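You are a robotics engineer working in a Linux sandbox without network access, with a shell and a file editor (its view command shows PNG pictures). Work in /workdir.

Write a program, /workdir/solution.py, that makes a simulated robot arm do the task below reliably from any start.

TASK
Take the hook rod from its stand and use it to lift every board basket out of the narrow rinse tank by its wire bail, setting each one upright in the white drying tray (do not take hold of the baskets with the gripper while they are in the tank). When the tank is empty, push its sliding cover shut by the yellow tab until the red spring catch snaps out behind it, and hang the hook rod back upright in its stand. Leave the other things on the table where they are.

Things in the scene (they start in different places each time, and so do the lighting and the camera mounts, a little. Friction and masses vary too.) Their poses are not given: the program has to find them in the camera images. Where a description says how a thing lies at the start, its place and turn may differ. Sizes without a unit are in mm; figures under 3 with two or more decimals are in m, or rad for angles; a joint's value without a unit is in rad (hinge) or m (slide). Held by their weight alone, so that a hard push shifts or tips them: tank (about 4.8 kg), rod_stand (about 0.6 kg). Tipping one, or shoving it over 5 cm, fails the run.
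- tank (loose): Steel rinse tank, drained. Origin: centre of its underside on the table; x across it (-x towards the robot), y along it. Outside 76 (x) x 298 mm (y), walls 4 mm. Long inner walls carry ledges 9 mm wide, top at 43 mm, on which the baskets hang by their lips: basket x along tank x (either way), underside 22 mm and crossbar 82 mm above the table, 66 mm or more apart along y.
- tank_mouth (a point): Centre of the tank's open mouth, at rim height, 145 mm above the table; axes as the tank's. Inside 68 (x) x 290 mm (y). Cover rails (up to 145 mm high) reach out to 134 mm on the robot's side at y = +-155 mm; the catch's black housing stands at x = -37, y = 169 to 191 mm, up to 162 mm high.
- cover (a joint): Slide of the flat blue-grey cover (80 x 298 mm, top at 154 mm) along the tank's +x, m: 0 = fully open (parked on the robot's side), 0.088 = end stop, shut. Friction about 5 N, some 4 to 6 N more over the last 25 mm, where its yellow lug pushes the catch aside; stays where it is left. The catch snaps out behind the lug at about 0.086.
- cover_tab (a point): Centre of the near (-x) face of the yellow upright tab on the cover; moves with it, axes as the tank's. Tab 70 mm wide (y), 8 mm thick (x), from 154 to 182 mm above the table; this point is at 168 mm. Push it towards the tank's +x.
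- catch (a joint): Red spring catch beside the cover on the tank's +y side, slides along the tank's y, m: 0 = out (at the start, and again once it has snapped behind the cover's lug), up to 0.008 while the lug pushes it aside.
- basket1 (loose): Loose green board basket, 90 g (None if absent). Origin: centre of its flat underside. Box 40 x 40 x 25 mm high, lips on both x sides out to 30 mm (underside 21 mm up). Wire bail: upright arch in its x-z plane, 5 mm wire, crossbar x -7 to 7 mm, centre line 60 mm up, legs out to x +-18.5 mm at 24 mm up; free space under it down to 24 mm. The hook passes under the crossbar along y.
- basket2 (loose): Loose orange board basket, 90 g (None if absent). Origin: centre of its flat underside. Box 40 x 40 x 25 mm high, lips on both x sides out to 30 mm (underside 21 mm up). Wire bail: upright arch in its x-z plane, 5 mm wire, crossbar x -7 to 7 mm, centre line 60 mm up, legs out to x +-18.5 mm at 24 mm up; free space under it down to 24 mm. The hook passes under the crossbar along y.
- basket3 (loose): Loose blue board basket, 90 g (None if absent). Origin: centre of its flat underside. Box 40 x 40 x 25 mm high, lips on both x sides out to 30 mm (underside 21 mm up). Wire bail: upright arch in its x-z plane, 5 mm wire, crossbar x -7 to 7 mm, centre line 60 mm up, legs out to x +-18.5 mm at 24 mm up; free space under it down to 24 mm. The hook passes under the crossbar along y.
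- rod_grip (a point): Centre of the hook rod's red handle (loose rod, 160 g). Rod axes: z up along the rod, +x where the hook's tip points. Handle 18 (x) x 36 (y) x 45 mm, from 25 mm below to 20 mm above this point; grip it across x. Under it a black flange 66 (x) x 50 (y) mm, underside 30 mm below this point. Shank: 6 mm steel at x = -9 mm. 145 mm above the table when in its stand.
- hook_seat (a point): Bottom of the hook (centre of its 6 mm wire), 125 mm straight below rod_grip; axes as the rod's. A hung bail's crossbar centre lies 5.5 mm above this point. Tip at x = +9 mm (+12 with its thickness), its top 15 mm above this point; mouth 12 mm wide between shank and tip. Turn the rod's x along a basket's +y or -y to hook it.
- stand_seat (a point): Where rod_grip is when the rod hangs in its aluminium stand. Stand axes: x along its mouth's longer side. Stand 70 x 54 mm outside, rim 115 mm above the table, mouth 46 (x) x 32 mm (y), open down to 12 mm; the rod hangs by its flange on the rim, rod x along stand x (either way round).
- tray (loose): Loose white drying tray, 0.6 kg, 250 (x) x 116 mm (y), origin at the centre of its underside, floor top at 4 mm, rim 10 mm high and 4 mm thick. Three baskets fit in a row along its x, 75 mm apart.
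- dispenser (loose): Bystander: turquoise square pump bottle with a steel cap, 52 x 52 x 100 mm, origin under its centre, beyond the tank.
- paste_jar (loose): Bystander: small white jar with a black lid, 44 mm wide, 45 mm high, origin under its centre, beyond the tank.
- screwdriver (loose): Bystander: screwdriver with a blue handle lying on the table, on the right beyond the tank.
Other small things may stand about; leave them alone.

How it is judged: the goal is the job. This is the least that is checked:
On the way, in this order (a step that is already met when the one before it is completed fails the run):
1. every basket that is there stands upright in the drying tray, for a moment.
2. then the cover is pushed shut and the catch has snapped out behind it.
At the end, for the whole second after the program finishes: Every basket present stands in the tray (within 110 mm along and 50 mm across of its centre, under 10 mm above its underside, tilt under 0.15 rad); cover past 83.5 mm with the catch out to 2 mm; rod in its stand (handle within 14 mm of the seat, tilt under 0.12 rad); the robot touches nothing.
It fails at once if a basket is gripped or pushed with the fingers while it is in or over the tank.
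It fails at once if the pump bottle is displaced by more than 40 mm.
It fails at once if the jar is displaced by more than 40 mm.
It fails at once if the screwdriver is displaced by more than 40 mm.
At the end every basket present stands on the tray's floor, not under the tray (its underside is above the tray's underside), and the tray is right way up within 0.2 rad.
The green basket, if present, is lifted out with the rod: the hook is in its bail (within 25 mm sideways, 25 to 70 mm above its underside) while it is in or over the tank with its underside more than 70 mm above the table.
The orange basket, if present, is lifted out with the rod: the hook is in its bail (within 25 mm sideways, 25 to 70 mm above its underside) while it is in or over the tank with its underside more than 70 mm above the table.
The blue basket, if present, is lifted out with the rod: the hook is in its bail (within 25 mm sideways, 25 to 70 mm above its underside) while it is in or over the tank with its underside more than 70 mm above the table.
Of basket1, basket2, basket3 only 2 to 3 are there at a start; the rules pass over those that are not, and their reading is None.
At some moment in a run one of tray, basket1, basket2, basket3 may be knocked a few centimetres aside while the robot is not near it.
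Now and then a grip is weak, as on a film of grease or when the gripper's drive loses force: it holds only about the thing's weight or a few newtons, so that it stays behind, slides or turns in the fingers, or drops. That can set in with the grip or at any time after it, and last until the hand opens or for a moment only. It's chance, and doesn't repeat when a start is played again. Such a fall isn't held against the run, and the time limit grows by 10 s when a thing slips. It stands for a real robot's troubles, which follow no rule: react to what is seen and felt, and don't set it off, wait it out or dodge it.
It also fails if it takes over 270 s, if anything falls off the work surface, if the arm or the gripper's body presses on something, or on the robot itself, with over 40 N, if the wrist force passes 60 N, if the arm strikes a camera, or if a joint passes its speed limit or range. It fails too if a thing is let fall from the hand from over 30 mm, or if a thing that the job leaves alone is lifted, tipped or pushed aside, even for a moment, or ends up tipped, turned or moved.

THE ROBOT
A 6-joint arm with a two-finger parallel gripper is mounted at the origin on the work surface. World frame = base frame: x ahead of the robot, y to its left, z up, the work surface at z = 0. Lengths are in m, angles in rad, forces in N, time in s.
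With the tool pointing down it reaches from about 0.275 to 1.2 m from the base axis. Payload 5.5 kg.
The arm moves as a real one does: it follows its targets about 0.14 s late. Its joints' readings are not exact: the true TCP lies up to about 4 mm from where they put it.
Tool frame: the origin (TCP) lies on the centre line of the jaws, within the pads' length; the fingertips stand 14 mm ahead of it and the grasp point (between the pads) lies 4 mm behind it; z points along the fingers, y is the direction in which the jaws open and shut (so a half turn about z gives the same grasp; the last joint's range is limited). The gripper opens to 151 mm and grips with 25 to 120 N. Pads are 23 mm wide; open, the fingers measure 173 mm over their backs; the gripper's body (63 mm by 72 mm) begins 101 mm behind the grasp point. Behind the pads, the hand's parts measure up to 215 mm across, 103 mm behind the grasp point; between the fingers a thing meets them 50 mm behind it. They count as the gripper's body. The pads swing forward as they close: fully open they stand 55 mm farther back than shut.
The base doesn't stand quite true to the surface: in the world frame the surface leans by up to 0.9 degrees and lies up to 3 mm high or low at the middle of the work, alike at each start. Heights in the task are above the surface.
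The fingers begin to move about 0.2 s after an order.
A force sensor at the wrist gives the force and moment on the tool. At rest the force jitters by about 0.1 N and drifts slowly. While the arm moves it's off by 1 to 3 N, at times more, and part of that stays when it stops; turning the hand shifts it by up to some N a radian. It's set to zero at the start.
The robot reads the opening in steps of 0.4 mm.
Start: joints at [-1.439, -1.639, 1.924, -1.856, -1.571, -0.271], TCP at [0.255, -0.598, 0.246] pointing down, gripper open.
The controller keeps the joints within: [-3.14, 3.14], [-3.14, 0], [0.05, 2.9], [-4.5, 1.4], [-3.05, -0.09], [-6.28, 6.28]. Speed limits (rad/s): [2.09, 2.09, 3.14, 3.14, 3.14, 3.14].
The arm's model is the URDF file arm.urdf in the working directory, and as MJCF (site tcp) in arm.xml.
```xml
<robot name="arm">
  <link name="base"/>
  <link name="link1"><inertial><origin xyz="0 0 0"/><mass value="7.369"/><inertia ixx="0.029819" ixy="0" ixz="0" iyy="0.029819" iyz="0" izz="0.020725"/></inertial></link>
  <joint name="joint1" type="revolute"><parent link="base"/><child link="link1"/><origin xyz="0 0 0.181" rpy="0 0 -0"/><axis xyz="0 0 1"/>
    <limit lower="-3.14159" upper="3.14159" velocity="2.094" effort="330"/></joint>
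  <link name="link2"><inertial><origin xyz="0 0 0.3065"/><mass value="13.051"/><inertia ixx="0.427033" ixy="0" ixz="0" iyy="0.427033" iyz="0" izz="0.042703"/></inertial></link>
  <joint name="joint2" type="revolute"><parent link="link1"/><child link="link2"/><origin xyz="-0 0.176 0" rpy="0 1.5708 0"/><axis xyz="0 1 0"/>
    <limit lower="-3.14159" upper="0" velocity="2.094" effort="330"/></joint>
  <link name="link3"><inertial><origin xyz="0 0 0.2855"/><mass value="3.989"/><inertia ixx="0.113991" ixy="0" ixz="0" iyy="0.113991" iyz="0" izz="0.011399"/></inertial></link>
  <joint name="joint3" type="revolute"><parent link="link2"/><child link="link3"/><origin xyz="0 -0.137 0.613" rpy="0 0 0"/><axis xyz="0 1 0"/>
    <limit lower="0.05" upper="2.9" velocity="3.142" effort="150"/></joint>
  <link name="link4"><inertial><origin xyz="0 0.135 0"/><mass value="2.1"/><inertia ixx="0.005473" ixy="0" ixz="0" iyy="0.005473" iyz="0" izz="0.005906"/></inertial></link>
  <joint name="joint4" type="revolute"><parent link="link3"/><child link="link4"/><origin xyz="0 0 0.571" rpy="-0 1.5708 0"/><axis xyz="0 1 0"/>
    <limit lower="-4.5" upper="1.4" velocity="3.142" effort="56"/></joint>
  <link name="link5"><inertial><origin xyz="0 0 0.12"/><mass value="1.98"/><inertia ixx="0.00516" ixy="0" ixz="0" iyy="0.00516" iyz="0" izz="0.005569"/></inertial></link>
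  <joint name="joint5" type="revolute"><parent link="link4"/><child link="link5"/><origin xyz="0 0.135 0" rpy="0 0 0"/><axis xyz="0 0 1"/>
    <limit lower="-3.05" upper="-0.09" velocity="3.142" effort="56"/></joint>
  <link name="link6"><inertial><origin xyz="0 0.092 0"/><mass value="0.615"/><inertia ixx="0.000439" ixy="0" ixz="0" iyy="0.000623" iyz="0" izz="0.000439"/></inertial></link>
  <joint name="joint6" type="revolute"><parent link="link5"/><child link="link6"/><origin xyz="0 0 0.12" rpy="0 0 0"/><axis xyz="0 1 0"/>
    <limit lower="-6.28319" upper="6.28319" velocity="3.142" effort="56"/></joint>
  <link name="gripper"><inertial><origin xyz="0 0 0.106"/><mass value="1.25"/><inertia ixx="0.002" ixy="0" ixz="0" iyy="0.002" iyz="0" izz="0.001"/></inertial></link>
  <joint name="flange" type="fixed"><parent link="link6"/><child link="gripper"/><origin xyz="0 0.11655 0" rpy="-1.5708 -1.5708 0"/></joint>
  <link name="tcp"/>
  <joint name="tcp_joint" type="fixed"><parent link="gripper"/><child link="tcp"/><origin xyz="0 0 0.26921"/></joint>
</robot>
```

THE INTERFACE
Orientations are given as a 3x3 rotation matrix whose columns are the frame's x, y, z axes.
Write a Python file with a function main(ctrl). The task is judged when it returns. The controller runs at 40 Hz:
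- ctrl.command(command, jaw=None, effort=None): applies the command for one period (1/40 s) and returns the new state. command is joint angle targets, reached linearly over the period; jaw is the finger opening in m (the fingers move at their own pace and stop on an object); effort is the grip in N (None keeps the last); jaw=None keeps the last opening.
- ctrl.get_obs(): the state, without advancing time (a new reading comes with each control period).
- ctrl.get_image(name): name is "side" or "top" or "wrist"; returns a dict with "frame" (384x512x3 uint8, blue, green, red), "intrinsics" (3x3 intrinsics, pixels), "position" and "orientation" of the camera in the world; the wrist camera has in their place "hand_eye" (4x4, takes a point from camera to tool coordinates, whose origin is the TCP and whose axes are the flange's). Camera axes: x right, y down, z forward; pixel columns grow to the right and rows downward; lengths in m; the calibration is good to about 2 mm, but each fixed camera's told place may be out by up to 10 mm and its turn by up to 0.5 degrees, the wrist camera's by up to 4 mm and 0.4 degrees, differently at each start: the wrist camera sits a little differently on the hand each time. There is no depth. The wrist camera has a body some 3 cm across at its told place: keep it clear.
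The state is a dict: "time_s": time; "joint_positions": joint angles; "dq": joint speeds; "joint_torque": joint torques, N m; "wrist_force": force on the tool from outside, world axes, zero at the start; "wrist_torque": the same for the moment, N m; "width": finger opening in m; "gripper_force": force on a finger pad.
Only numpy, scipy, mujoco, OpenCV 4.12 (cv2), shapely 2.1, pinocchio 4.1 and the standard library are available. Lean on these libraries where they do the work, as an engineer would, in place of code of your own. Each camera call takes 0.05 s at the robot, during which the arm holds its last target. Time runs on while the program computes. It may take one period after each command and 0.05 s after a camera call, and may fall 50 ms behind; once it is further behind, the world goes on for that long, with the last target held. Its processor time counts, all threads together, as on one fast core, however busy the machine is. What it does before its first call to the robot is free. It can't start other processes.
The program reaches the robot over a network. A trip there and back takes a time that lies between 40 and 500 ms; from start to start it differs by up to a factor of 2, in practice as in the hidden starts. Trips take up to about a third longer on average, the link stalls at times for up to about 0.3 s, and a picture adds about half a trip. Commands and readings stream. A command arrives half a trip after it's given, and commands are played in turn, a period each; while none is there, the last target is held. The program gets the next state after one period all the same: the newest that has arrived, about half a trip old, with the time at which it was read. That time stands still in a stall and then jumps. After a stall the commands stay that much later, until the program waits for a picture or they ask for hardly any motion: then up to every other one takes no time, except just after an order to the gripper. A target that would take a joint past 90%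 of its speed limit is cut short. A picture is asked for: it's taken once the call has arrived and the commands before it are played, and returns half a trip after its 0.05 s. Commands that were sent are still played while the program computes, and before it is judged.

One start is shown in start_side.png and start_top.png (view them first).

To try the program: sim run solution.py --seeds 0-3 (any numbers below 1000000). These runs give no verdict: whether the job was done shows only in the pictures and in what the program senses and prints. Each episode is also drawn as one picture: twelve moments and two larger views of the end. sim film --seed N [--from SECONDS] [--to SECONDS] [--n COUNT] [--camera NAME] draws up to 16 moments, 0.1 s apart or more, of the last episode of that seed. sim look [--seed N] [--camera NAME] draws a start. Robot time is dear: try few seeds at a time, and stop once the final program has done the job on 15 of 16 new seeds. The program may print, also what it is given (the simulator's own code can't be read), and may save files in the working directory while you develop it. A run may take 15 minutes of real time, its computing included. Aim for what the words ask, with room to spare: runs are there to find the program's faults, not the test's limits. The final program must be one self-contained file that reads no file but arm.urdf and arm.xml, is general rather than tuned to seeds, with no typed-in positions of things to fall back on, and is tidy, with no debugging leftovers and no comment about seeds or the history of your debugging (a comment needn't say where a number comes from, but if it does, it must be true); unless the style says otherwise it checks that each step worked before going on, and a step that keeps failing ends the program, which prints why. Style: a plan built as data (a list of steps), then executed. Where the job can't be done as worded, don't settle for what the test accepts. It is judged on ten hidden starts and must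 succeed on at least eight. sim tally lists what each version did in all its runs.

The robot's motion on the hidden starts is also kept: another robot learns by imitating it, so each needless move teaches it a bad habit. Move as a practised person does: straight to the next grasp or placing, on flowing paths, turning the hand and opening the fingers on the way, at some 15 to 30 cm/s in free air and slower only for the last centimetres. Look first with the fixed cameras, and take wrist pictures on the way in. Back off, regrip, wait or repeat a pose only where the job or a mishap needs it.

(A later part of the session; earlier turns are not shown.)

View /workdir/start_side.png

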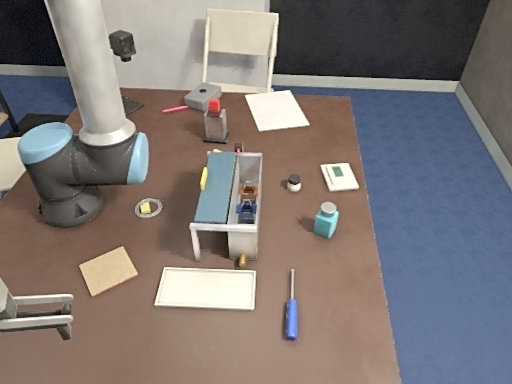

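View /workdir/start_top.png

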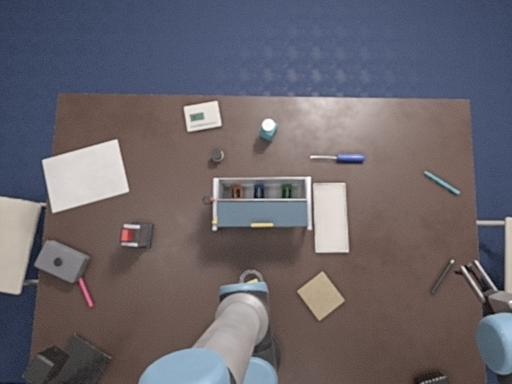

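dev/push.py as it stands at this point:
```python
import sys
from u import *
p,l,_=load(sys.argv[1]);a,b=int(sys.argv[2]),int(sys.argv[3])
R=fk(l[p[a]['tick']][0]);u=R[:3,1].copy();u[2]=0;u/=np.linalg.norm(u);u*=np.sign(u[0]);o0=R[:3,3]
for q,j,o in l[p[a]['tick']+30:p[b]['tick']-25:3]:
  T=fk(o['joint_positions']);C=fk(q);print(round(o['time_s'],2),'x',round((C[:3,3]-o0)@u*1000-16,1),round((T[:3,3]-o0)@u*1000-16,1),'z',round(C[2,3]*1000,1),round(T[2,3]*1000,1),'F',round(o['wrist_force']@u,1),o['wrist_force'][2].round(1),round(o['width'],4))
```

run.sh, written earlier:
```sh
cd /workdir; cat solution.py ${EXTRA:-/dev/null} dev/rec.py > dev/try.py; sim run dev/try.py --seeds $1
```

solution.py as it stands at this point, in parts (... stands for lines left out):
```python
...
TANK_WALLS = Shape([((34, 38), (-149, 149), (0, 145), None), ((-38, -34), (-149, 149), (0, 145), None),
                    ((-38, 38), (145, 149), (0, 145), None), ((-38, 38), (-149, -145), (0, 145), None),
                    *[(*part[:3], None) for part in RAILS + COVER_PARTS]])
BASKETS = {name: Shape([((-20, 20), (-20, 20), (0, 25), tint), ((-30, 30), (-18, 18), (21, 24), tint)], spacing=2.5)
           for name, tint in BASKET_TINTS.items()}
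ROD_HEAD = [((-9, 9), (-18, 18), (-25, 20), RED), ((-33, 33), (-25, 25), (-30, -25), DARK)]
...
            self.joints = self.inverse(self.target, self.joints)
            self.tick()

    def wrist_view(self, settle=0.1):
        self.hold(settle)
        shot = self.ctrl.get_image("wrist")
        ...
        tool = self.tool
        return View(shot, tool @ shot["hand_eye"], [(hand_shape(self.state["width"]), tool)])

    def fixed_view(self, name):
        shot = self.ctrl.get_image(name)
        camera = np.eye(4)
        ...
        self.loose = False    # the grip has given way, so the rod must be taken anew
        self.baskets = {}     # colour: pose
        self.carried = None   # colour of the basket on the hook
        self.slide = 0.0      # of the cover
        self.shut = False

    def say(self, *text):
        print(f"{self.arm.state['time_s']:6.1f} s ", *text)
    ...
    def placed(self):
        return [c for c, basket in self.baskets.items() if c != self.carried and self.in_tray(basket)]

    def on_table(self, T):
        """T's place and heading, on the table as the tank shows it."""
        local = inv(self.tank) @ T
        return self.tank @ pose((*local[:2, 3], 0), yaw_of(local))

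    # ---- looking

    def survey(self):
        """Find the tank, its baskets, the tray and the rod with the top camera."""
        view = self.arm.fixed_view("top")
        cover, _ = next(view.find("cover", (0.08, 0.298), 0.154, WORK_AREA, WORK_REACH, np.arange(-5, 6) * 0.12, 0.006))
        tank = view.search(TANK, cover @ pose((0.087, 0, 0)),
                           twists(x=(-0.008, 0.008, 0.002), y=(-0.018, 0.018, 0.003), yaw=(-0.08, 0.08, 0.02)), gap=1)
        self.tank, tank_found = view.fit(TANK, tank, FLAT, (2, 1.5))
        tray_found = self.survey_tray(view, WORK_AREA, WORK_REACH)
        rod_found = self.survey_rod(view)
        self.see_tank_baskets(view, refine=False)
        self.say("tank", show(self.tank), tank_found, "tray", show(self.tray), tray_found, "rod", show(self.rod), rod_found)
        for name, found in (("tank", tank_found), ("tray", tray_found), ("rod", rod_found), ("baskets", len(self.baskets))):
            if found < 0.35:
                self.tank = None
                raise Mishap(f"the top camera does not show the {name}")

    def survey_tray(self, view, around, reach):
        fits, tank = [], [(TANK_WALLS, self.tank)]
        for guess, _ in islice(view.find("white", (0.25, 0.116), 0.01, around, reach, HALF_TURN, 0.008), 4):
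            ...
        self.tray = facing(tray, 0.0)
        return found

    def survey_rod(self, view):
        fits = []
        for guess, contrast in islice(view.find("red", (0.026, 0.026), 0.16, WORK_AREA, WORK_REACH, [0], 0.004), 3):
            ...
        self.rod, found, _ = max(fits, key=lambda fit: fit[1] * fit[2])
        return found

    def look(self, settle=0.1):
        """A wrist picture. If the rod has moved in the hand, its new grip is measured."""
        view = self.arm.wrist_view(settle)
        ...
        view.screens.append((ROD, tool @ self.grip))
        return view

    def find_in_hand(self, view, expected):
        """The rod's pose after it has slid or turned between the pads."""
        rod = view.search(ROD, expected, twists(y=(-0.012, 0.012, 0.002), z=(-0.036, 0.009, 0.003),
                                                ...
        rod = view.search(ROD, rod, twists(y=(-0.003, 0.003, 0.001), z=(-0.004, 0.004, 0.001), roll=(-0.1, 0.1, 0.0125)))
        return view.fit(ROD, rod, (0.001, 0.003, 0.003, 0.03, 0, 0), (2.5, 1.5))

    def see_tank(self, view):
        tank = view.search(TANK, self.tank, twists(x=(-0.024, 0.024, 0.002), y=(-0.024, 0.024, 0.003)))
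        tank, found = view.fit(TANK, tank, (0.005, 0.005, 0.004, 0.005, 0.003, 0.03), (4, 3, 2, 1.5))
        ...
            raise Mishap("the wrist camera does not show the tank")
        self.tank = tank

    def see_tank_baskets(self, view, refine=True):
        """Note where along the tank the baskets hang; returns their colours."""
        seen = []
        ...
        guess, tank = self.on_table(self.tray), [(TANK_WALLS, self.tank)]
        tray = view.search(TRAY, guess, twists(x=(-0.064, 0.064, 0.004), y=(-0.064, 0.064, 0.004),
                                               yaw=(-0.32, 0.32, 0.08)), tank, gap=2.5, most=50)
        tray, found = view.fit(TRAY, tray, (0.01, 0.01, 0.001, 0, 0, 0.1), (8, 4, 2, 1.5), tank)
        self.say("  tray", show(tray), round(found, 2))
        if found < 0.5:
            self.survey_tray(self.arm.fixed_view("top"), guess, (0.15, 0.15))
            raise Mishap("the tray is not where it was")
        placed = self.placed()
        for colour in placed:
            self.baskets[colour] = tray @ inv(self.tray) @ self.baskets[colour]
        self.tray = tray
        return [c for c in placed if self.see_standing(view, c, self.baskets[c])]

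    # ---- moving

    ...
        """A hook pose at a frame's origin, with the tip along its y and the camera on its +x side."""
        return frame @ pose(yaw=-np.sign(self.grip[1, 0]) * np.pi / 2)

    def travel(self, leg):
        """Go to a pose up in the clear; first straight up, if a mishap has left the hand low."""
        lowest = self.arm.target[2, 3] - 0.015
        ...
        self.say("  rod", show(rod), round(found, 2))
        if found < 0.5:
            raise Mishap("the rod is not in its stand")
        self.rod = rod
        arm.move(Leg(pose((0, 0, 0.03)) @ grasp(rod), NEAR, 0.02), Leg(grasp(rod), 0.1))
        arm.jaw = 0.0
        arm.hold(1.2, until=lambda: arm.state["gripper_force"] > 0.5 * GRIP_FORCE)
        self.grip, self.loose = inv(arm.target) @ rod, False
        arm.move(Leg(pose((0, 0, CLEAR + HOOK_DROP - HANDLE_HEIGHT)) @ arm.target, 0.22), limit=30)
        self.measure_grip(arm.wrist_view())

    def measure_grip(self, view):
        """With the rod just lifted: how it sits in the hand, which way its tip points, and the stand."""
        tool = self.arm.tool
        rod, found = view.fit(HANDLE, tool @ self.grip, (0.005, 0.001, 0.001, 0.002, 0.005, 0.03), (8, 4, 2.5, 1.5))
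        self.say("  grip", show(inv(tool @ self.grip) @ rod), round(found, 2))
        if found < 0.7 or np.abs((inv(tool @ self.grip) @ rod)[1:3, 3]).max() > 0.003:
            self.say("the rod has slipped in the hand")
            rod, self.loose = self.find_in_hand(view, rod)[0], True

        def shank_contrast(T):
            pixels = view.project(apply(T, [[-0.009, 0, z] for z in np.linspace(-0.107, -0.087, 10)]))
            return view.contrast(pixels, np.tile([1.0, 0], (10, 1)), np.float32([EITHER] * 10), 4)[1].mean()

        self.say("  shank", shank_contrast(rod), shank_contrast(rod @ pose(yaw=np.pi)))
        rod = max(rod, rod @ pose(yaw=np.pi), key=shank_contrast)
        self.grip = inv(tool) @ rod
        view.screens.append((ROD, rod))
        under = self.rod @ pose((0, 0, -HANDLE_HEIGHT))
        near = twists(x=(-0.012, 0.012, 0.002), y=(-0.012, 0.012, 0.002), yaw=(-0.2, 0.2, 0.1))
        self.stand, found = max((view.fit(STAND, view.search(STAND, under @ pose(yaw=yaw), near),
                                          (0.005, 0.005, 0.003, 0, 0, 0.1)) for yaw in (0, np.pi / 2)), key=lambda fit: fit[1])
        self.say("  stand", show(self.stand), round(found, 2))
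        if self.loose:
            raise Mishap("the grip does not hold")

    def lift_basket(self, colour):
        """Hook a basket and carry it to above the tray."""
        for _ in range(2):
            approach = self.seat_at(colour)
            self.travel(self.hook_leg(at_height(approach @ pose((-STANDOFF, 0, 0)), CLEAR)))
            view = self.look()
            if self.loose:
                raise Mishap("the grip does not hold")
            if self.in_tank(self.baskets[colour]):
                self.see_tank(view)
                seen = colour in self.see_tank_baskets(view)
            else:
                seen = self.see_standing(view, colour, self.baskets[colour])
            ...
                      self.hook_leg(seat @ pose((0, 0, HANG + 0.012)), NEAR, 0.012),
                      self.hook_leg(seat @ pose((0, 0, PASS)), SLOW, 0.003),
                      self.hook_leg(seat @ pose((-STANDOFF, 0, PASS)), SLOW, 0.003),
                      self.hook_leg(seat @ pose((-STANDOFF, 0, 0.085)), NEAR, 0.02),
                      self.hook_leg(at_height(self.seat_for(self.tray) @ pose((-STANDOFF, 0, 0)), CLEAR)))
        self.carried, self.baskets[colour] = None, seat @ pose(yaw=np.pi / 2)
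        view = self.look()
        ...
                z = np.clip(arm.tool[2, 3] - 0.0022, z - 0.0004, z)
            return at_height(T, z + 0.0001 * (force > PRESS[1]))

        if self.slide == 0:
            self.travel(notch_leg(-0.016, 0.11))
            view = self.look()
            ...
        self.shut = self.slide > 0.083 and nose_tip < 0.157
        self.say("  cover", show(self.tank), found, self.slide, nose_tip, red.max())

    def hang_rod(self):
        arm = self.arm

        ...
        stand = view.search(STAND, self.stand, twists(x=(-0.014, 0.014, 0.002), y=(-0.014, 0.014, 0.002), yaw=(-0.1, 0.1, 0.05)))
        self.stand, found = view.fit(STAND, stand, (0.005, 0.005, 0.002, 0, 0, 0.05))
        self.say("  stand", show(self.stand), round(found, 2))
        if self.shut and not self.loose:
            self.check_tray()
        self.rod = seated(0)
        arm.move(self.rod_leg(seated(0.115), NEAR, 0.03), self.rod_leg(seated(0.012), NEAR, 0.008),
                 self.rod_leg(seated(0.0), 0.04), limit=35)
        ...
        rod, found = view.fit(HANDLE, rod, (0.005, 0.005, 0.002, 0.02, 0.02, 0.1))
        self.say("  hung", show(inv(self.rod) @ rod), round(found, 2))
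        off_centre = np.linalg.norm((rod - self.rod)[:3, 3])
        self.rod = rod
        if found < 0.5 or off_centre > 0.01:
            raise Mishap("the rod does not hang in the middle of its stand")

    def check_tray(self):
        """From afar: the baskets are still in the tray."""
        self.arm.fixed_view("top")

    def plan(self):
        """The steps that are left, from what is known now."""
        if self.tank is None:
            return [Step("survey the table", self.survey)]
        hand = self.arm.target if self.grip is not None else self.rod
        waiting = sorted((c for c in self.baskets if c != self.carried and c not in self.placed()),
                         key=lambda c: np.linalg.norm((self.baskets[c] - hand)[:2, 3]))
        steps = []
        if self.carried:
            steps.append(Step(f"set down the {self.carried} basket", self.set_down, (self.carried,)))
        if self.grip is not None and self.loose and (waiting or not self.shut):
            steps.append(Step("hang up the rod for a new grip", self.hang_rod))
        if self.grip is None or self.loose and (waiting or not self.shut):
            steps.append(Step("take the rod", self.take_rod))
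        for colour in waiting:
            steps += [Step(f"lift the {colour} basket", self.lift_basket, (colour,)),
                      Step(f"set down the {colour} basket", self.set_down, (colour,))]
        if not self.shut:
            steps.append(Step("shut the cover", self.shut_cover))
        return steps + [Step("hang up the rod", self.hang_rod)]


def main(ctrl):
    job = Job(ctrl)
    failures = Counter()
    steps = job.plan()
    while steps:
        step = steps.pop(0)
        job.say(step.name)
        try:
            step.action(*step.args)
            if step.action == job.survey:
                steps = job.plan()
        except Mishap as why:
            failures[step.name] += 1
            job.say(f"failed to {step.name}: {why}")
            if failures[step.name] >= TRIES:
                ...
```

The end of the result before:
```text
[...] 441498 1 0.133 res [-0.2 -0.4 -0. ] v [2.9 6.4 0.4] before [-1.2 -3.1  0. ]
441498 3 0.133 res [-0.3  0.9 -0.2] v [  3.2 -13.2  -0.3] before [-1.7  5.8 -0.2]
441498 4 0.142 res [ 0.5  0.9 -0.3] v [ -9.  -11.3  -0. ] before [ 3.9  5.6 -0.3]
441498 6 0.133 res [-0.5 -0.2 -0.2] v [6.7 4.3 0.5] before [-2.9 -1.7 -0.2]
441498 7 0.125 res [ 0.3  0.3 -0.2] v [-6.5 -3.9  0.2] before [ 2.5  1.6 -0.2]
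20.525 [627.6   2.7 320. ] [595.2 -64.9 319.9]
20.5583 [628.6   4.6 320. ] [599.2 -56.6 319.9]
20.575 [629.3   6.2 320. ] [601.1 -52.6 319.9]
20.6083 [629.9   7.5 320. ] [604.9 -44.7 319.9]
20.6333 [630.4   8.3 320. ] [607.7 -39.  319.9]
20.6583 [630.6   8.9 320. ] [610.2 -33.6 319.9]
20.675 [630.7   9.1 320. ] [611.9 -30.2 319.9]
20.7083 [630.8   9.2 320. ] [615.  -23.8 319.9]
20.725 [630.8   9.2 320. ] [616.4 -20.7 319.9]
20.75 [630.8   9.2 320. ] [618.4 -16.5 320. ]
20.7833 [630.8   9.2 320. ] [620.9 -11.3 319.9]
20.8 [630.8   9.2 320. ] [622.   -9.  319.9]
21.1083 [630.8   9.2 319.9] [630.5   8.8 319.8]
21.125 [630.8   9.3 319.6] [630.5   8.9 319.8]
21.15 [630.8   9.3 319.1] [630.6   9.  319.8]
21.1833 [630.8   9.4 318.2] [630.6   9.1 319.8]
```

```bash
cd /workdir; python - <<'E'
s=open('solution.py').read()
def rep(a,b,n=1):
    global s
    assert s.count(a)>=1,a
    s=s.replace(a,b)
def between(a,b,new):
    global s
    i=s.index(a);j=s.index(b,i);s=s[:i]+new+s[j:]
between("RIM = [","BASKETS = {",'''RIM = [((34, 38), (-149, 149), (145, 145), BRIGHT), ((-38, -34), (-149, 149), (145, 145), BRIGHT),
       ((-134, 38), (145, 161), (145, 145), BRIGHT), ((-134, 38), (-161, -145), (145, 145), BRIGHT)]


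def cover_boxes(slide):
    near = (TAB_FACE + slide) / MM
    return [((near, near + 80), (-149, 149), (150, 154), BLUE_GREY), ((near, near + 8), (-35, 35), (154, 182), YELLOW)]


COVER = Shape(cover_boxes(0), spacing=6.0)
TANK_RIM = Shape(RIM, spacing=8.0)
TANK_WALLS = Shape([((34, 38), (-149, 149), (0, 145), None), ((-38, -34), (-149, 149), (0, 145), None),
                    ((-38, 38), (145, 149), (0, 145), None), ((-38, 38), (-149, -145), (0, 145), None),
                    *[(*part[:3], None) for part in RIM + cover_boxes(0)]])
''')
between("    def wrist_view","    def fixed_view",'''    def wrist_view(self):
        """A wrist picture, and the tool's pose when it was taken: a moment before the newest reading."""
        self.hold(0.125)
        shot = self.ctrl.get_image("wrist")
        self.state = self.ctrl.get_obs()
        tool = self.forward(self.state["joint_positions"] - 0.07 * self.state["dq"])
        return View(shot, tool @ shot["hand_eye"], [(hand_shape(self.state["width"]), tool)]), tool

''')
between("        tank = view.search(TANK, cover @","        tray_found =",'''        cover = view.search(COVER, cover @ pose((-TAB_FACE - 0.04, 0, 0)),
                            twists(x=(-0.008, 0.008, 0.002), y=(-0.018, 0.018, 0.003), yaw=(-0.08, 0.08, 0.02)), gap=1)
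        cover, tank_found = view.fit(COVER, cover, FLAT, (2, 1.5))
        self.tank = view.search(TANK_RIM, cover, twists(x=(-0.02, 0, 0.002)), [(COVER, cover)], gap=1)
        self.slide = (inv(self.tank) @ cover)[0, 3]
''')
rep('''"tank", show(self.tank), tank_found,''','''"tank", show(self.tank), round(tank_found, 2), self.slide,''')
between("    def look(self","    def find_in_hand",'''    def look(self):
        """A wrist picture. If the rod has moved in the hand, its new grip is measured."""
        view, tool = self.arm.wrist_view()
        if self.grip is None:
            return view
        expected = tool @ self.grip

        def moved(T):
            marks = np.array([[0, 0, -0.03], [0, 0, 0.02]])
            return np.abs(view.project(apply(T, marks)) - view.project(apply(expected, marks))).max()

        rod, found = view.fit(HANDLE, expected, (0.001, 0.002, 0.002, 0, 0, 0), (2.5, 1.5))
        self.say("  in hand", round(moved(rod), 2), round(found, 2), show(inv(expected) @ rod)[:3], round(self.arm.state["gripper_force"]))
        if found < 0.7 or moved(rod) > SLIP_PIXELS:
            rod, found = self.find_in_hand(view, expected)
            self.say("  SLIP?", round(moved(rod), 2), found, show(inv(expected) @ rod))
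            if moved(rod) > SLIP_PIXELS:
                self.say("the rod has slipped in the hand")
                self.grip, self.loose = inv(tool) @ rod, True
        view.screens.append((ROD, tool @ self.grip))
        return view

''')
between("    def see_tank(self","    def see_tank_baskets",'''    def find_cover(self, view, along):
        """The cover's frame, which is the tank's when the cover is fully open, near where it should be."""
        guess = pose((*self.tank[:2, 3], self.level), yaw_of(self.tank)) @ pose((self.slide, 0, 0))
        cover = view.search(COVER, guess, twists(x=(*along, 0.002), y=(-0.024, 0.024, 0.003), yaw=(-0.03, 0.03, 0.015)), most=60)
        cover, found = view.fit(COVER, cover, (0.005, 0.005, 0.0015, 0.002, 0.002, 0.03), (4, 3, 2, 1.5))
        self.say("  cover", show(cover), round(found, 2))
        if found < 0.45:
            raise Mishap("the wrist camera does not show the cover")
        return cover

    def see_tank(self, view):
        """Measure the tank and the slide of its open cover."""
        cover = self.find_cover(view, (-0.026, 0.026))
        tank = view.search(TANK_RIM, cover, twists(x=(-0.025, 0.003, 0.001)), [(COVER, cover)])
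        tank, _ = view.fit(TANK_RIM, tank, (0.002, 0, 0, 0, 0, 0), (2, 1.5), [(COVER, cover)])
        self.slide = (inv(tank) @ cover)[0, 3]
        self.tank, found = view.fit(Shape(RIM + cover_boxes(self.slide), spacing=8.0), tank,
                                    (0.003, 0.003, 0.003, 0.003, 0.002, 0.02), (3, 2, 1.5))
        self.say("  tank", show(self.tank), round(found, 2), round(self.slide * 1000, 1))
        if found < 0.45:
            raise Mishap("the wrist camera does not show the tank")

''')
between("    def on_table","    # ---- looking",'''    def on_table(self, T):
        return pose((*T[:2, 3], self.level), yaw_of(T))

''')
rep('''        guess = pose((*self.tank[:2, 3], self.level), yaw_of(self.tank)) @''','''        guess = self.on_table(self.tank) @''')
rep('''        self.slide = 0.0      # of the cover
''','''        self.level = 0.0      # the table's height as the wrist camera sees it
        self.slide = 0.0      # of the cover
''')
rep("(0.01, 0.01, 0.001, 0, 0, 0.1), (8, 4","(0.01, 0.01, 0.0007, 0, 0, 0.1), (8, 4")
between("        self.rod = rod\n        arm.move(Leg(pose((0, 0, 0.03))","    def lift_basket",'''        self.rod = rod
        arm.move(Leg(pose((0, 0, 0.03)) @ grasp(rod), NEAR, 0.02), Leg(pose((0, 0, 0.001)) @ grasp(rod), 0.1))
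        arm.jaw = 0.0
        arm.hold(1.2, until=lambda: arm.state["gripper_force"] > 0.5 * GRIP_FORCE)
        closed_at = arm.target
        self.grip, self.loose = inv(closed_at) @ rod, False
        arm.move(Leg(pose((0, 0, CLEAR + HOOK_DROP - HANDLE_HEIGHT)) @ closed_at, 0.22), limit=30)
        lifted, tool = arm.wrist_view()
        self.see_empty_stand(lifted, [(ROD, tool @ self.grip)])
        sight = rod[:3, 3] - view.origin  # the stand's rim tells how far along this line the rod hung
        self.rod = pose(sight * (self.level + HANDLE_HEIGHT - rod[2, 3]) / sight[2]) @ rod
        self.measure_grip(lifted, tool, tool @ inv(closed_at) @ self.rod)

    def see_empty_stand(self, view, screens):
        under = self.rod @ pose((0, 0, -HANDLE_HEIGHT))
        near = twists(x=(-0.012, 0.012, 0.002), y=(-0.012, 0.012, 0.002), yaw=(-0.2, 0.2, 0.1))
        fits = [view.fit(STAND, view.search(STAND, under @ pose(yaw=yaw), near, screens),
                         (0.005, 0.005, 0.004, 0, 0, 0.1), (4, 2.5, 1.5, 1.5), screens) for yaw in (0, np.pi / 2)]
        stand, found = max(fits, key=lambda fit: fit[1])
        self.say("  stand", show(stand), round(found, 2))
        self.stand = self.on_table(under) if found < 0.5 else pose(stand[:3, 3], yaw_of(stand))
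        self.level = self.stand[2, 3]

    def measure_grip(self, view, tool, expected):
        """With the rod just lifted: how it sits in the hand, and which way its tip points."""
        rod = view.search(HANDLE, expected, twists(x=(-0.008, 0.008, 0.001), yaw=(-0.04, 0.04, 0.02)))
        rod, found = view.fit(HANDLE, rod, (0.002, 0.001, 0.0002, 0.001, 0.003, 0.03), (3, 2, 1.5))
        self.say("  grip", show(inv(expected) @ rod), round(found, 2))
        if found < 0.65 or abs((inv(expected) @ rod)[1, 3]) > 0.002:
            slid, _ = self.find_in_hand(view, rod)
            self.say("  SLIP?", show(inv(expected) @ slid))
            if np.linalg.norm((inv(expected) @ slid)[1:3, 3]) > 0.004:
                rod, self.loose = slid, True

        def shank_contrast(T):
            pixels = view.project(apply(T, [[-0.009, 0, z] for z in np.linspace(-0.107, -0.087, 10)]))
            return view.contrast(pixels, np.tile([1.0, 0], (10, 1)), np.float32([EITHER] * 10), 4)[1].mean()

        self.say("  shank", shank_contrast(rod), shank_contrast(rod @ pose(yaw=np.pi)))
        self.grip = inv(tool) @ max(rod, rod @ pose(yaw=np.pi), key=shank_contrast)
        if self.loose:
            raise Mishap("the rod has slipped in the hand")

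''')
rep('''(-STANDOFF, 0, 0.085)), NEAR, 0.02),
                      self.hook_leg(at_height(self.seat_for(self.tray) @ pose((-STANDOFF, 0, 0)), CLEAR)))''','''(-STANDOFF, 0, 0.11)), NEAR, 0.035), self.beside_tray())''')
rep('''    def travel(self, leg):''','''    def beside_tray(self):
        """Above the tray's edge nearest the tank, from where the camera sees all of it."""
        side = np.sign(apply(inv(self.tray), self.tank[:3, 3])[1])
        return self.hook_leg(at_height(self.seat_for(self.tray @ pose((0, 0.065 * side, 0))), CLEAR))

    def travel(self, leg):''')
between("        if self.slide == 0:","    def hang_rod",'''        self.travel(notch_leg(self.slide - 0.016, 0.11))
        view = self.look()
        self.tank = self.find_cover(view, (-0.016, 0.016)) @ pose((-self.slide, 0, 0))
        if self.slide < 0.03 and self.see_tank_baskets(view):
            raise Mishap("the tank is not empty")
        if self.loose:
            raise Mishap("the grip does not hold")
        start = self.slide
        press_from = notch_leg(max(0.012, start), 0).tool[:3, 3]
        try:
            arm.move(notch_leg(start - 0.016, 0.002, 0.22, 0.012), notch_leg(max(0.04, start - 0.01), 0.002, SLOW, 0.003),
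                     notch_leg(COVER_TRAVEL + 0.0015, 0.002, 0.035), limit=48, adjust=bear_down)
            arm.hold(0.1)
        finally:
            self.slide = apply(inv(self.tank), (arm.target @ self.grip @ inv(from_notch))[:3, 3])[0] - TAB_FACE
        arm.move(notch_leg(self.slide - 0.016, 0.012, 0.08, 0.006), notch_leg(self.slide - 0.022, 0.12, y=0.075), limit=55)
        self.see_catch(self.look())
        if not self.shut:
            raise Mishap("the catch has not snapped out")

    def see_catch(self, view):
        """Measure the cover against the nose of the catch, which stands fixed along the tank's x."""
        cover = self.find_cover(view, (-0.06, 0.02))
        middle, cell = np.array([-0.08, 0.159]), 0.0005
        red = view.colour_map("red", cover @ pose((*middle, 0.153)), (0.06, 0.009), cell)
        rows, columns = np.nonzero(red > max(25, 0.35 * red.max()))
        if len(rows) < 20:
            raise Mishap("the wrist camera does not show the catch")
        nose_x = middle[0] + (np.median(columns) - red.shape[1] // 2) * cell
        nose_tip = middle[1] + (np.percentile(rows, 2) - red.shape[0] // 2) * cell
        self.slide = CATCH_X - nose_x
        self.tank = cover @ pose((-self.slide, 0, 0))
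        self.shut = self.slide > 0.084 and nose_tip < 0.1585
        self.say("  catch", show(self.tank), self.slide, nose_tip, red.max())

''')
rep('''        if self.shut and not self.loose:
            self.check_tray()
''','''        if self.shut and not self.tray_looks_right():
            raise Mishap("the tray does not look as it was left")
''')
between("    def check_tray","    def plan",'''    def tray_looks_right(self):
        """From the top camera, once: whether every basket is still in the tray."""
        if self.tray_doubt is None:
            view, known = self.arm.fixed_view("top"), self.tray
            tray, _ = self.find_tray(view, self.on_table(known), (0.12, 0.12))
            seen = [next(view.find(colour, (0.058, 0.04), 0.025, tray @ inv(known) @ basket, (0.07, 0.07), [0], 0.002))
                    for colour, basket in self.baskets.items()]
            self.say("  top", show(tray), [(show(inv(tray) @ b)[:2], round(c)) for b, c in seen])
            self.tray_doubt = not all(contrast > 6 and self.in_tray(known @ inv(tray) @ basket) for basket, contrast in seen)
        return not self.tray_doubt

    def check_tray(self):
        """Take a close look at the tray and its baskets."""
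        self.travel(self.beside_tray())
        view = self.look()
        seen = self.see_tray(view)
        self.tray_doubt = False
        for colour in set(self.baskets) - set(seen):
            self.find_basket(view, colour)

''')
rep('''        self.shut = False

''','''        self.shut = False
        self.tray_doubt = None  # None until the last look from above

''')
between("    def survey_tray","    def survey_rod",'''    def find_tray(self, view, around, reach):
        fits, tank = [], [(TANK_WALLS, self.tank)]
        for guess, _ in islice(view.find("white", (0.25, 0.116), 0.01, around, reach, HALF_TURN, 0.008), 4):
            guess = view.search(TRAY, guess, twists(x=(-0.016, 0.016, 0.004), y=(-0.012, 0.012, 0.004),
                                                    yaw=(-0.16, 0.16, 0.04)), tank, most=50)
            fits.append(view.fit(TRAY, guess, FLAT, (2, 1.5), tank))
        tray, found = max(fits, key=lambda fit: fit[1])
        return facing(tray, 0.0), found

''')
rep("tray_found = self.survey_tray(view","self.tray, tray_found = self.find_tray(view")
rep('''            self.survey_tray(self.arm.fixed_view("top"), guess, (0.15, 0.15))
''','''            self.move_tray(self.find_tray(self.arm.fixed_view("top"), guess, (0.15, 0.15))[0])
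''')
rep('''        placed = self.placed()
        for colour in placed:
            self.baskets[colour] = tray @ inv(self.tray) @ self.baskets[colour]
        self.tray = tray
        return [c for c in placed if self.see_standing(view, c, self.baskets[c])]
''','''        self.move_tray(tray)
        return [c for c in self.placed() if self.see_standing(view, c, self.baskets[c])]

    def move_tray(self, tray):
        for colour in self.placed():
            self.baskets[colour] = tray @ inv(self.tray) @ self.baskets[colour]
        self.tray = tray
''')
rep('''        hand = self.arm.target if''','''        if self.tray_doubt:
            return [Step("check the tray", self.check_tray)]
        hand = self.arm.target if''')
rep('''            if step.action == job.survey:
''','''            if not steps and not job.done:
''')
rep('''        if found < 0.5 or off_centre > 0.01:
            raise Mishap("the rod does not hang in the middle of its stand")
''','''        if found < 0.5 or off_centre > 0.01:
            raise Mishap("the rod does not hang in the middle of its stand")
        self.done = self.shut and len(self.placed()) == len(self.baskets)
''')
rep("        self.shut = False\n","        self.shut = self.done = False\n")
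open('solution.py','w').write(s)
E
cd dev; python push.py 411190 12 13 | tail -32 | head -24;  python push.py 412597 9 10 | tail -26| head -18; cd ..; cat > dev/brief.sh <<'E'
grep -vE "in hand 0\.[0-9]+ (0\.[789]|1)|survey the|0.0 s      |standing.* (0\.[89][0-9]*|1.0)$|drawn|  printed"
E
bash dev/run.sh 4-7 > log1.txt; bash dev/brief.sh < log1.txt
```

```text
40.59 x -147.9 -77.6 z 321.1 320.0 F 0.6 -2.6 0.0152
40.67 x -166.8 -95.9 z 321.4 320.3 F 0.6 -2.6 0.0152
40.73 x -185.6 -112.5 z 321.6 320.5 F 0.1 -2.4 0.0152
40.81 x -204.5 -131.3 z 321.8 320.7 F -0.8 -1.1 0.0152
40.89 x -223.3 -152.2 z 322.1 321.0 F -1.8 -1.7 0.0152
40.97 x -242.2 -171.1 z 322.3 321.3 F -1.0 -0.5 0.0152
41.04 x -261.0 -189.9 z 322.6 321.5 F -1.4 -0.8 0.0152
41.12 x -279.9 -208.8 z 322.8 321.7 F -1.0 -0.8 0.0152
35.09 x 67.8 56.1 z 207.1 209.2 F -5.1 1.9 0.0152
35.17 x 70.4 59.0 z 206.7 208.8 F -5.3 1.7 0.0152
35.25 x 73.0 61.7 z 206.3 208.2 F -4.9 2.0 0.0152
35.32 x 75.6 63.8 z 205.8 207.7 F -7.8 6.3 0.0152
35.4 x 78.3 66.7 z 205.2 207.4 F -9.1 11.4 0.0152
35.48 x 80.9 69.4 z 205.1 207.2 F -9.8 14.9 0.0152
35.54 x 83.5 71.9 z 204.8 207.0 F -10.3 19.4 0.0152
35.62 x 86.2 74.7 z 204.7 206.8 F -10.7 23.4 0.0152
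35.7 x 88.8 77.9 z 204.7 206.6 F -7.4 25.7 0.0152
35.77 x 91.4 80.8 z 204.7 206.6 F -5.3 27.5 0.0152
35.85 x 94.1 83.9 z 204.7 206.5 F -4.3 27.0 0.0152
35.92 x 96.7 86.4 z 204.7 206.4 F -4.7 28.1 0.0152
36.0 x 99.3 89.1 z 204.7 206.4 F -4.5 28.1 0.0152
36.08 x 101.4 90.5 z 204.7 206.2 F -18.4 33.4 0.0152
36.14 x 102.0 92.7 z 204.7 206.2 F -15.4 31.2 0.0152
36.23 x 102.0 95.8 z 204.7 206.2 F -14.4 29.8 0.0152
36.29 x 101.7 98.0 z 205.0 206.1 F -14.3 29.7 0.0152
36.38 x 99.9 100.2 z 207.4 206.1 F -13.3 29.2 0.0152
seed 4: ran (53.19 s, 0.46 s of it while the program computed)
  peaks (forces smoothed over 0.04 s; joint_speed as a share of its limit): {'wrist_N': 28.57, 'joint_speed': 0.34}
       0.0 s  tank [656.7, -108.5, -0.0, -0.0, -0.0, -7.8] 0.91 0.010000000000000009 tray [455.0, -375.4, 0.0, -0.0, -0.0, -0.6] 1.0 rod [494.3, 342.4, 145.0, 0.0, 0.0, -78.7] 0.9136363636363637
       0.0 s  take the rod
       4.5 s    rod [498.6, 341.1, 143.5, 0.0, 0.1, -77.3] 0.98
       7.4 s    stand [498.6, 341.5, 1.5, 0.1, 0.0, 10.8] 0.99
       7.4 s    grip [2.0, -0.2, -0.0, 0.0, 0.1, 0.3] 0.93
       7.4 s    shank 22.161867 6.4845567
       7.4 s  lift the orange basket
       9.5 s    cover [677.7, -109.1, 0.3, 0.0, -0.0, -6.5] 0.89
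       9.5 s    tank [669.7, -110.7, -3.0, 0.1, 0.0, -6.9] 0.83 6.8
       9.5 s      green [-0.7, -98.0, 22.0, 0.0, -0.0, 0.1] 9.2 0.55
       9.5 s      orange [-1.4, 90.5, 22.0, 0.0, -0.0, -0.4] 8.7 0.99
       9.5 s      blue [-0.2, 3.7, 22.0, -0.0, -0.0, -0.7] 10.4 0.89
      14.5 s  set down the orange basket
      14.7 s      orange hanging [-3.0, -2.2, -180.5, 0.4, 1.5, 92.7] 0.98
      14.7 s    tray [466.3, -382.4, 1.6, -0.0, 0.0, -0.2] 1.0
      18.5 s    tray [465.5, -381.5, 1.6, 0.0, 0.0, -0.2] 0.99
      18.5 s  lift the blue basket
      20.4 s    cover [676.5, -110.4, -1.0, 0.0, -0.0, -6.7] 0.96
      20.4 s    tank [669.6, -110.3, -2.0, 0.0, -0.0, -6.9] 0.85 6.5
      20.4 s      green [-0.7, -97.8, 22.0, -0.0, -0.0, 0.1] 8.6 0.9
      20.4 s      blue [-0.6, 4.3, 22.0, 0.0, -0.0, -0.6] 10.8 0.97
      25.1 s  set down the blue basket
      25.4 s      blue hanging [-1.8, -2.6, -180.3, -0.3, 1.7, 90.2] 0.93
      25.4 s    tray [465.5, -382.1, 1.7, -0.0, 0.0, -0.3] 1.0
      29.2 s    tray [466.2, -381.5, 1.5, 0.0, 0.0, -0.2] 0.99
      29.2 s  lift the green basket
      30.8 s    cover [676.2, -110.7, -0.0, -0.0, -0.0, -6.5] 0.95
      30.8 s    tank [669.7, -110.6, -0.1, 0.0, 0.0, -6.8] 0.83 6.4
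      30.8 s      green [-0.8, -97.1, 22.0, 0.0, -0.0, 0.3] 10.9 0.95
      30.8 s      blue [0.0, -52.0, 22.0, -0.0, 0.0, 0.0] 1.3 1
      35.2 s  set down the green basket
      35.6 s      green hanging [-1.8, -3.2, -181.2, -0.3, 2.3, 89.9] 0.98
      35.6 s    tray [465.4, -382.3, 1.7, -0.0, 0.0, -0.3] 1.0
      39.6 s    tray [467.1, -381.2, 1.5, 0.0, 0.0, -0.2] 0.99
      39.6 s  shut the cover
      41.7 s    cover [674.9, -107.4, -0.7, -0.0, -0.0, -6.9] 0.95
      41.7 s      blue [-0.0, 120.0, 22.0, 0.0, 0.0, -0.0] 2.3 1
      46.5 s    cover [754.4, -118.6, -0.2, -0.0, -0.0, -7.1] 0.96
      46.5 s    catch [668.0, -107.9, -0.2, -0.0, -0.0, -7.1] 0.087 0.1545 74.5791
      46.5 s  hang up the rod
      48.7 s    stand [498.3, 344.2, 1.5, 0.0, 0.0, 11.0] 1.0
      48.7 s    top [455.0, -374.9, 1.5, -0.0, -0.0, -0.6] [([-78.6, 6.9], 22), ([72.7, 6.8], 27), ([-2.9, 5.3], 28)]
      51.8 s    hung [0.4, -1.0, -2.9, -0.4, 0.7, -0.1] 0.94
      51.8 s  done
    saved 429016
seed 5: ran (53.75 s, 0.41 s of it while the program computed)
  peaks (forces smoothed over 0.04 s; joint_speed as a share of its limit): {'wrist_N': 31.56, 'joint_speed': 0.51}
       0.0 s  tank [684.1, -18.6, 0.0, 0.0, -0.0, -4.1] 0.97 0.0 tray [404.1, 417.2, 0.0, 0.0, 0.0, -6.3] 0.8916666666666667 rod [430.0, -240.2, 145.0, -0.0, 0.0, 84.5] 0.9035714285714286
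       0.0 s  take the rod
       2.4 s    rod [434.2, -243.4, 139.8, 0.0, 0.1, 84.4] 0.96
       5.2 s    stand [436.6, -243.4, 0.8, 0.1, -0.0, 174.8] 0.99
       5.2 s    grip [-2.8, 0.7, -0.0, 0.0, -0.1, -0.2] 0.83
       5.2 s    shank 4.5960574 25.90162
       5.2 s  lift the blue basket
       7.1 s    cover [691.3, -18.7, -0.1, -0.0, -0.0, -3.2] 0.87
       7.1 s    tank [691.9, -19.2, -0.5, 0.0, 0.0, -3.7] 0.95 -0.9
       7.1 s      green [-1.3, 9.9, 22.0, 0.0, -0.0, 0.4] 9.7 0.87
       7.1 s      orange [-0.5, 84.7, 22.0, 0.0, -0.0, 0.3] 8.0 1.0
       7.1 s      blue [-1.3, -85.5, 22.0, 0.0, -0.0, 0.2] 11.0 0.97
      12.6 s  set down the blue basket
      12.8 s    in hand 1.05 0.88 [-0.1, -1.5, -3.0] 90
      12.8 s      blue hanging [-1.3, -2.8, -181.2, -0.1, 1.3, 90.2] 0.93
      12.8 s    tray [404.8, 416.9, 1.1, 0.0, -0.0, -6.1] 1.0
      16.7 s    in hand 1.18 0.98 [-0.1, -1.5, -3.1] 90
      16.7 s    tray [404.8, 416.5, 1.5, 0.0, 0.0, -6.3] 0.95
      16.7 s  lift the green basket
      19.0 s    in hand 1.12 0.93 [-0.1, -1.6, -3.1] 90
      19.0 s    cover [690.7, -19.7, -0.7, 0.0, -0.0, -3.7] 0.98
      19.0 s    tank [691.4, -19.5, -1.2, -0.0, 0.0, -3.7] 0.98 -1.0
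      19.0 s      green [-1.8, 9.6, 22.0, 0.0, -0.0, 0.1] 8.1 0.87
      19.0 s      orange [-0.8, 84.3, 22.0, 0.0, -0.0, 0.6] 8.3 0.98
      19.0 s      blue [2.0, 26.0, 22.0, -0.0, 0.0, 0.0] 1.3 1
      24.3 s  set down the green basket
      24.6 s    in hand 1.14 0.95 [-0.1, -1.4, -2.9] 90
      24.6 s      green hanging [-2.6, -2.9, -180.4, 0.9, 2.4, 89.9] 0.97
      24.6 s    tray [404.6, 416.9, 1.4, 0.0, 0.0, -6.2] 0.92
      28.4 s    in hand 1.09 0.93 [-0.1, -1.5, -3.0] 90
      28.4 s    tray [405.4, 416.6, 1.5, 0.0, 0.0, -6.3] 0.95
      28.4 s  lift the orange basket
      30.6 s    in hand 1.33 0.98 [-0.1, -1.7, -3.4] 90
      30.6 s    cover [691.6, -16.9, 1.5, -0.0, 0.0, -3.2] 1.0
      30.6 s    tank [691.2, -19.3, -1.6, 0.0, 0.1, -3.7] 0.98 -1.1
      30.6 s      orange [-0.7, 84.0, 22.0, 0.0, 0.0, 0.5] 8.8 0.97
      30.6 s      blue [2.0, 26.0, 22.0, -0.0, 0.0, -0.0] 1.3 1
      35.7 s  set down the orange basket
      36.0 s    in hand 1.08 0.89 [-0.1, -1.4, -2.9] 90
      36.0 s      orange hanging [-6.1, -5.8, -178.5, -0.8, 2.3, 88.8] 0.84
      36.0 s    tray [404.5, 417.2, 1.4, 0.0, 0.0, -6.2] 0.92
      40.1 s    in hand 1.18 0.93 [-0.1, -1.6, -3.2] 90
      40.1 s    tray [405.8, 416.3, 1.5, 0.0, 0.0, -6.3] 0.96
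      40.1 s  shut the cover
      42.3 s    in hand 1.12 0.96 [-0.0, -1.2, -2.7] 90
      42.3 s    cover [688.2, -12.6, -0.0, -0.0, -0.0, -3.8] 0.99
      47.2 s    cover [775.4, -18.2, -0.5, -0.0, -0.0, -3.9] 0.98
      47.2 s    catch [688.6, -12.3, -0.5, -0.0, -0.0, -3.9] 0.087 0.155 110.05078
      47.2 s  hang up the rod
      49.3 s    stand [436.3, -236.3, -0.7, -0.0, 0.0, 175.0] 1.0
      49.3 s    top [404.1, 417.3, 0.8, 0.0, 0.0, -6.4] [([-2.7, -1.7], 19), ([-79.4, -4.0], 17), ([72.5, -0.6], 20)]
      52.4 s    hung [1.4, -1.3, -1.2, -0.3, 0.7, 0.7] 0.89
      52.4 s  done
    saved 417553
seed 6: ran (74.78 s, 0.59 s of it while the program computed)
  peaks (forces smoothed over 0.04 s; joint_speed as a share of its limit): {'wrist_N': 29.49, 'joint_speed': 0.54}
       0.0 s  tank [670.9, -108.9, 0.0, -0.0, 0.0, -2.0] 0.93 0.0040000000000000036 tray [486.5, 303.4, 0.0, 0.0, -0.0, 8.1] 1.0 rod [543.4, -407.0, 145.0, -0.0, 0.0, 76.6] 0.9179487179487179
       0.0 s  take the rod
       2.3 s    rod [545.7, -408.0, 148.7, -0.0, -0.1, 76.4] 0.94
       5.1 s    stand [545.3, -407.2, 4.5, -0.1, 0.0, 168.1] 0.98
       5.1 s    grip [-3.2, 0.6, -0.0, -0.0, -0.1, 0.3] 0.83
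       5.1 s    shank 8.4004 30.609818
       5.1 s  lift the green basket
       6.8 s    in hand 5.09 0.78 [0.3, 0.5, -4.9] 96
       6.8 s    SLIP? 5.92 0.8923076923076924 [0.0, -1.3, -8.6, 1.1, 0.0, -0.0]
       6.8 s  the rod has slipped in the hand
       6.8 s  failed to lift the green basket: the grip does not hold
       6.8 s  hang up the rod for a new grip
       8.7 s    stand [546.8, -403.1, 4.0, -0.0, -0.0, 168.3] 1.0
      11.7 s    hung [-0.8, 0.6, -3.4, 0.2, 0.5, -0.4] 1.0
      11.7 s  take the rod
      12.5 s    rod [546.2, -403.1, 144.2, 0.2, 0.4, -12.1] 0.99
      15.5 s    stand [545.9, -403.1, 3.6, 0.2, 0.4, -11.8] 1.0
      15.5 s    grip [3.0, -1.2, -0.0, -0.0, 0.0, 0.5] 0.84
      15.5 s    shank 16.411905 2.091586
      15.5 s  lift the green basket
      17.4 s    cover [678.9, -107.1, 4.6, 0.0, 0.0, -1.6] 0.89
      17.4 s    tank [676.4, -107.7, 5.5, 0.1, 0.1, -1.9] 0.96 2.7
      17.4 s      green [-1.9, -81.3, 22.0, 0.0, -0.0, -0.2] 12.0 0.94
      17.4 s      orange [-0.6, 81.9, 22.0, 0.0, -0.0, -0.2] 10.6 1.0
      17.4 s      blue [-1.3, -6.8, 22.0, 0.0, -0.0, -0.4] 10.2 0.95
      22.7 s  set down the green basket
      23.1 s      green hanging [-1.5, -0.6, -178.8, -0.5, 0.2, 90.7] 0.94
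      23.1 s    tray [505.7, 370.0, 3.8, 0.0, -0.0, 7.8] 0.94
      27.0 s    tray [505.9, 368.0, 4.2, 0.0, -0.0, 8.0] 0.93
      27.0 s  lift the blue basket
      29.3 s    in hand 1.35 0.92 [0.0, -0.6, -2.1] 90
      29.3 s    cover [678.8, -108.0, 3.8, 0.0, 0.0, -1.6] 1.0
      29.3 s    tank [676.4, -108.2, 4.1, 0.1, 0.0, -1.8] 0.98 2.6
      29.3 s      orange [-0.8, 81.6, 22.0, 0.0, -0.0, 0.8] 11.1 0.97
      29.3 s      blue [-1.7, -6.8, 22.0, 0.0, -0.0, -0.4] 9.6 0.95
      34.5 s  set down the blue basket
      34.8 s      blue hanging [-3.9, -1.8, -180.9, 1.3, 1.4, 89.7] 1.0
      34.8 s    tray [505.7, 368.8, 4.3, 0.0, 0.0, 8.1] 0.91
      38.6 s    tray [506.3, 368.4, 4.2, 0.0, -0.0, 7.9] 0.92
      38.6 s  lift the orange basket
      40.6 s    in hand 1.63 0.89 [-0.0, -0.4, -2.2] 90
      40.6 s    SLIP? 1.69 0.851063829787234 [-0.2, -0.9, -3.0, 0.2, 0.0, -0.0]
      40.6 s  the rod has slipped in the hand
      40.6 s  failed to lift the orange basket: the grip does not hold
      40.6 s  hang up the rod for a new grip
      43.0 s    stand [546.7, -404.0, 3.6, 0.0, 0.0, -11.7] 1.0
      46.1 s    hung [-0.0, -0.3, -3.4, 0.2, 0.3, -0.3] 0.97
      46.1 s  take the rod
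      46.7 s    rod [546.9, -403.6, 144.4, 0.2, 0.3, -11.9] 0.99
      49.7 s    stand [546.3, -403.0, 3.2, 0.2, 0.3, -11.9] 1.0
      49.7 s    grip [2.8, -1.6, -0.0, -0.0, 0.1, 0.2] 0.82
      49.7 s    shank 18.418056 1.8458065
      49.7 s  lift the orange basket
      51.9 s    in hand 1.15 0.75 [0.1, -0.5, -1.8] 90
      51.9 s    cover [679.0, -107.6, 3.2, -0.0, 0.0, -1.9] 0.92
      51.9 s    tank [676.2, -107.4, 2.9, 0.1, 0.1, -1.9] 0.97 2.6
      51.9 s      orange [-2.0, 81.1, 22.0, 0.0, -0.0, -0.1] 12.8 1.0
      56.9 s  set down the orange basket
      57.1 s      orange hanging [1.5, 1.2, -180.2, 0.9, -0.3, 90.8] 0.99
      57.1 s    tray [505.8, 368.9, 3.8, 0.0, 0.0, 8.2] 0.92
      61.0 s    tray [506.6, 368.6, 3.8, 0.0, -0.0, 7.9] 0.87
      61.0 s  shut the cover
      63.2 s    cover [680.0, -104.8, 2.9, -0.0, -0.0, -2.1] 0.81
      68.1 s    cover [764.1, -107.6, 3.1, -0.0, -0.0, -2.1] 0.96
      68.1 s    catch [676.7, -104.3, 3.1, -0.0, -0.0, -2.1] 0.0875 0.1555 76.6875
      68.1 s  hang up the rod
      70.3 s    stand [546.9, -403.9, 3.6, -0.0, 0.0, -11.8] 1.0
      70.3 s    top [500.4, 364.5, 3.2, 0.0, -0.0, 8.2] [([72.1, 2.9], 21), ([-77.9, 2.5], 26), ([-1.8, 2.2], 24)]
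      73.4 s    hung [0.1, -1.0, -3.8, 0.3, 0.5, 0.3] 0.99
      73.4 s  done
    saved 407155
seed 7: ran (66.38 s, 0.42 s of it while the program computed)
  peaks (forces smoothed over 0.04 s; joint_speed as a share of its limit): {'wrist_N': 31.02, 'joint_speed': 0.4}
       0.0 s  tank [594.2, 107.0, 0.0, 0.0, 0.0, -4.3] 0.95 0.0 tray [496.3, -432.1, 0.0, -0.0, -0.0, -4.8] 0.9833333333333333 rod [478.0, 451.7, 145.0, 0.0, 0.0, -62.3] 0.896969696969697
       0.0 s  take the rod
       4.8 s    rod [481.4, 453.6, 147.4, -0.0, -0.0, -63.1] 0.83
       7.6 s    stand [481.8, 453.8, 6.0, -0.0, 0.0, 25.2] 0.98
       7.6 s    grip [1.1, -0.7, -0.0, 0.0, 0.1, 1.0] 0.75
       7.6 s    shank 25.707592 5.0590014
       7.6 s  lift the green basket
       9.6 s    in hand 0.94 0.67 [-0.2, -0.5, -1.6] 90
       9.6 s    SLIP? 4.42 0.8068181818181818 [-0.5, -3.1, 0.0, 1.8, 0.0, -0.0]
       9.6 s  the rod has slipped in the hand
       9.6 s  failed to lift the green basket: the grip does not hold
       9.6 s  hang up the rod for a new grip
      11.8 s    in hand 4.09 0.89 [0.2, 1.6, -2.2] 90
      11.8 s    SLIP? 5.23 0.8882978723404256 [-0.4, -0.4, -6.0, 0.6, 0.0, -0.0]
      11.8 s  the rod has slipped in the hand
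      11.8 s    stand [480.9, 453.8, 6.3, 0.0, 0.0, 25.1] 1.0
      14.8 s    hung [2.8, 0.6, -3.9, 0.2, -0.0, 0.5] 0.78
      14.8 s  take the rod
      15.6 s    rod [478.4, 453.3, 143.4, 0.2, 0.0, -154.5] 0.79
      18.4 s    stand [480.8, 453.5, 5.7, 0.2, 0.0, -154.8] 1.0
      18.4 s    grip [0.9, -0.3, -0.0, -0.0, -0.1, 0.2] 0.87
      18.4 s    shank 11.051145 6.367816
      18.4 s  lift the green basket
      20.4 s    cover [599.8, 108.7, 5.0, -0.0, 0.0, -4.2] 1.0
      20.4 s    tank [599.7, 108.4, 4.4, 0.0, 0.1, -4.2] 0.98 -0.2
      20.4 s      green [-2.3, 2.9, 22.0, 0.0, -0.0, -0.7] 8.9 0.83
      20.4 s      blue [-1.3, -86.8, 22.0, -0.0, -0.0, 0.6] 11.5 0.96
      25.9 s  set down the green basket
      26.1 s      green hanging [-0.4, -3.6, -180.5, 0.3, 3.0, 90.4] 1.0
      26.1 s    tray [497.6, -432.0, 5.7, -0.0, 0.0, -4.8] 1.0
      29.9 s    tray [497.4, -430.9, 5.8, 0.0, 0.0, -4.7] 0.99
      29.9 s  lift the blue basket
      32.1 s    in hand 0.04 0.68 [-0.0, -0.1, -0.2] 90
      32.1 s    SLIP? 3.61 0.8402366863905325 [-0.3, -2.3, -0.6, -2.6, 0.0, 0.0]
      32.1 s  the rod has slipped in the hand
      32.1 s  failed to lift the blue basket: the grip does not hold
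      32.1 s  hang up the rod for a new grip
      34.4 s    in hand 2.42 0.63 [0.2, 1.6, -0.4] 90
      34.4 s    SLIP? 4.33 0.8128342245989305 [-0.1, 0.4, -3.5, 2.9, -0.0, -0.0]
      34.4 s  the rod has slipped in the hand
      34.4 s    stand [480.5, 454.1, 6.2, -0.0, -0.0, -154.8] 0.96
      37.5 s    hung [-1.6, -0.0, -2.5, -0.4, -1.2, 0.3] 0.87
      37.5 s  take the rod
      38.0 s    rod [482.1, 455.0, 147.4, -0.4, -1.2, -154.6] 0.97
      40.9 s    stand [478.4, 453.4, 6.2, -0.4, -1.2, -154.4] 1.0
      40.9 s    grip [1.0, -0.1, -0.1, -0.0, 0.1, 0.5] 0.8
      40.9 s    shank 12.327197 3.3235388
      40.9 s  lift the blue basket
      43.2 s    cover [599.6, 108.6, 5.7, -0.0, 0.0, -3.9] 1.0
      43.2 s    tank [599.4, 108.3, 5.3, 0.0, 0.1, -4.2] 0.98 -0.2
      43.2 s      blue [-1.2, -86.7, 22.0, 0.0, -0.0, 0.4] 10.7 0.95
      48.2 s  set down the blue basket
      48.7 s      blue hanging [-0.8, -2.2, -179.9, -0.6, 1.1, 89.8] 0.99
      48.7 s    tray [496.9, -432.2, 6.1, -0.0, 0.0, -4.8] 1.0
      52.4 s    tray [497.9, -431.0, 6.0, 0.0, 0.0, -4.6] 0.99
      52.4 s  shut the cover
      55.1 s    cover [598.4, 111.5, 5.1, -0.0, -0.0, -4.3] 0.94
      60.0 s    cover [685.4, 104.1, 4.9, -0.0, -0.0, -4.4] 1.0
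      60.0 s    catch [599.6, 110.7, 4.9, -0.0, -0.0, -4.4] 0.086 0.1545 100.03906
      60.0 s  hang up the rod
      61.9 s    in hand 1.2 0.84 [-0.4, -1.5, -3.2] 91
      61.9 s    stand [481.8, 456.0, 5.1, -0.0, -0.0, -154.2] 1.0
      61.9 s    top [495.9, -429.0, 6.2, -0.0, -0.0, -4.8] [([-11.8, -29.1], 22), ([-39.8, 19.8], 27)]
      65.0 s    hung [0.8, -1.6, -2.7, 0.7, 1.1, -0.4] 0.98
      65.0 s  done
    saved 395186
4 run
```

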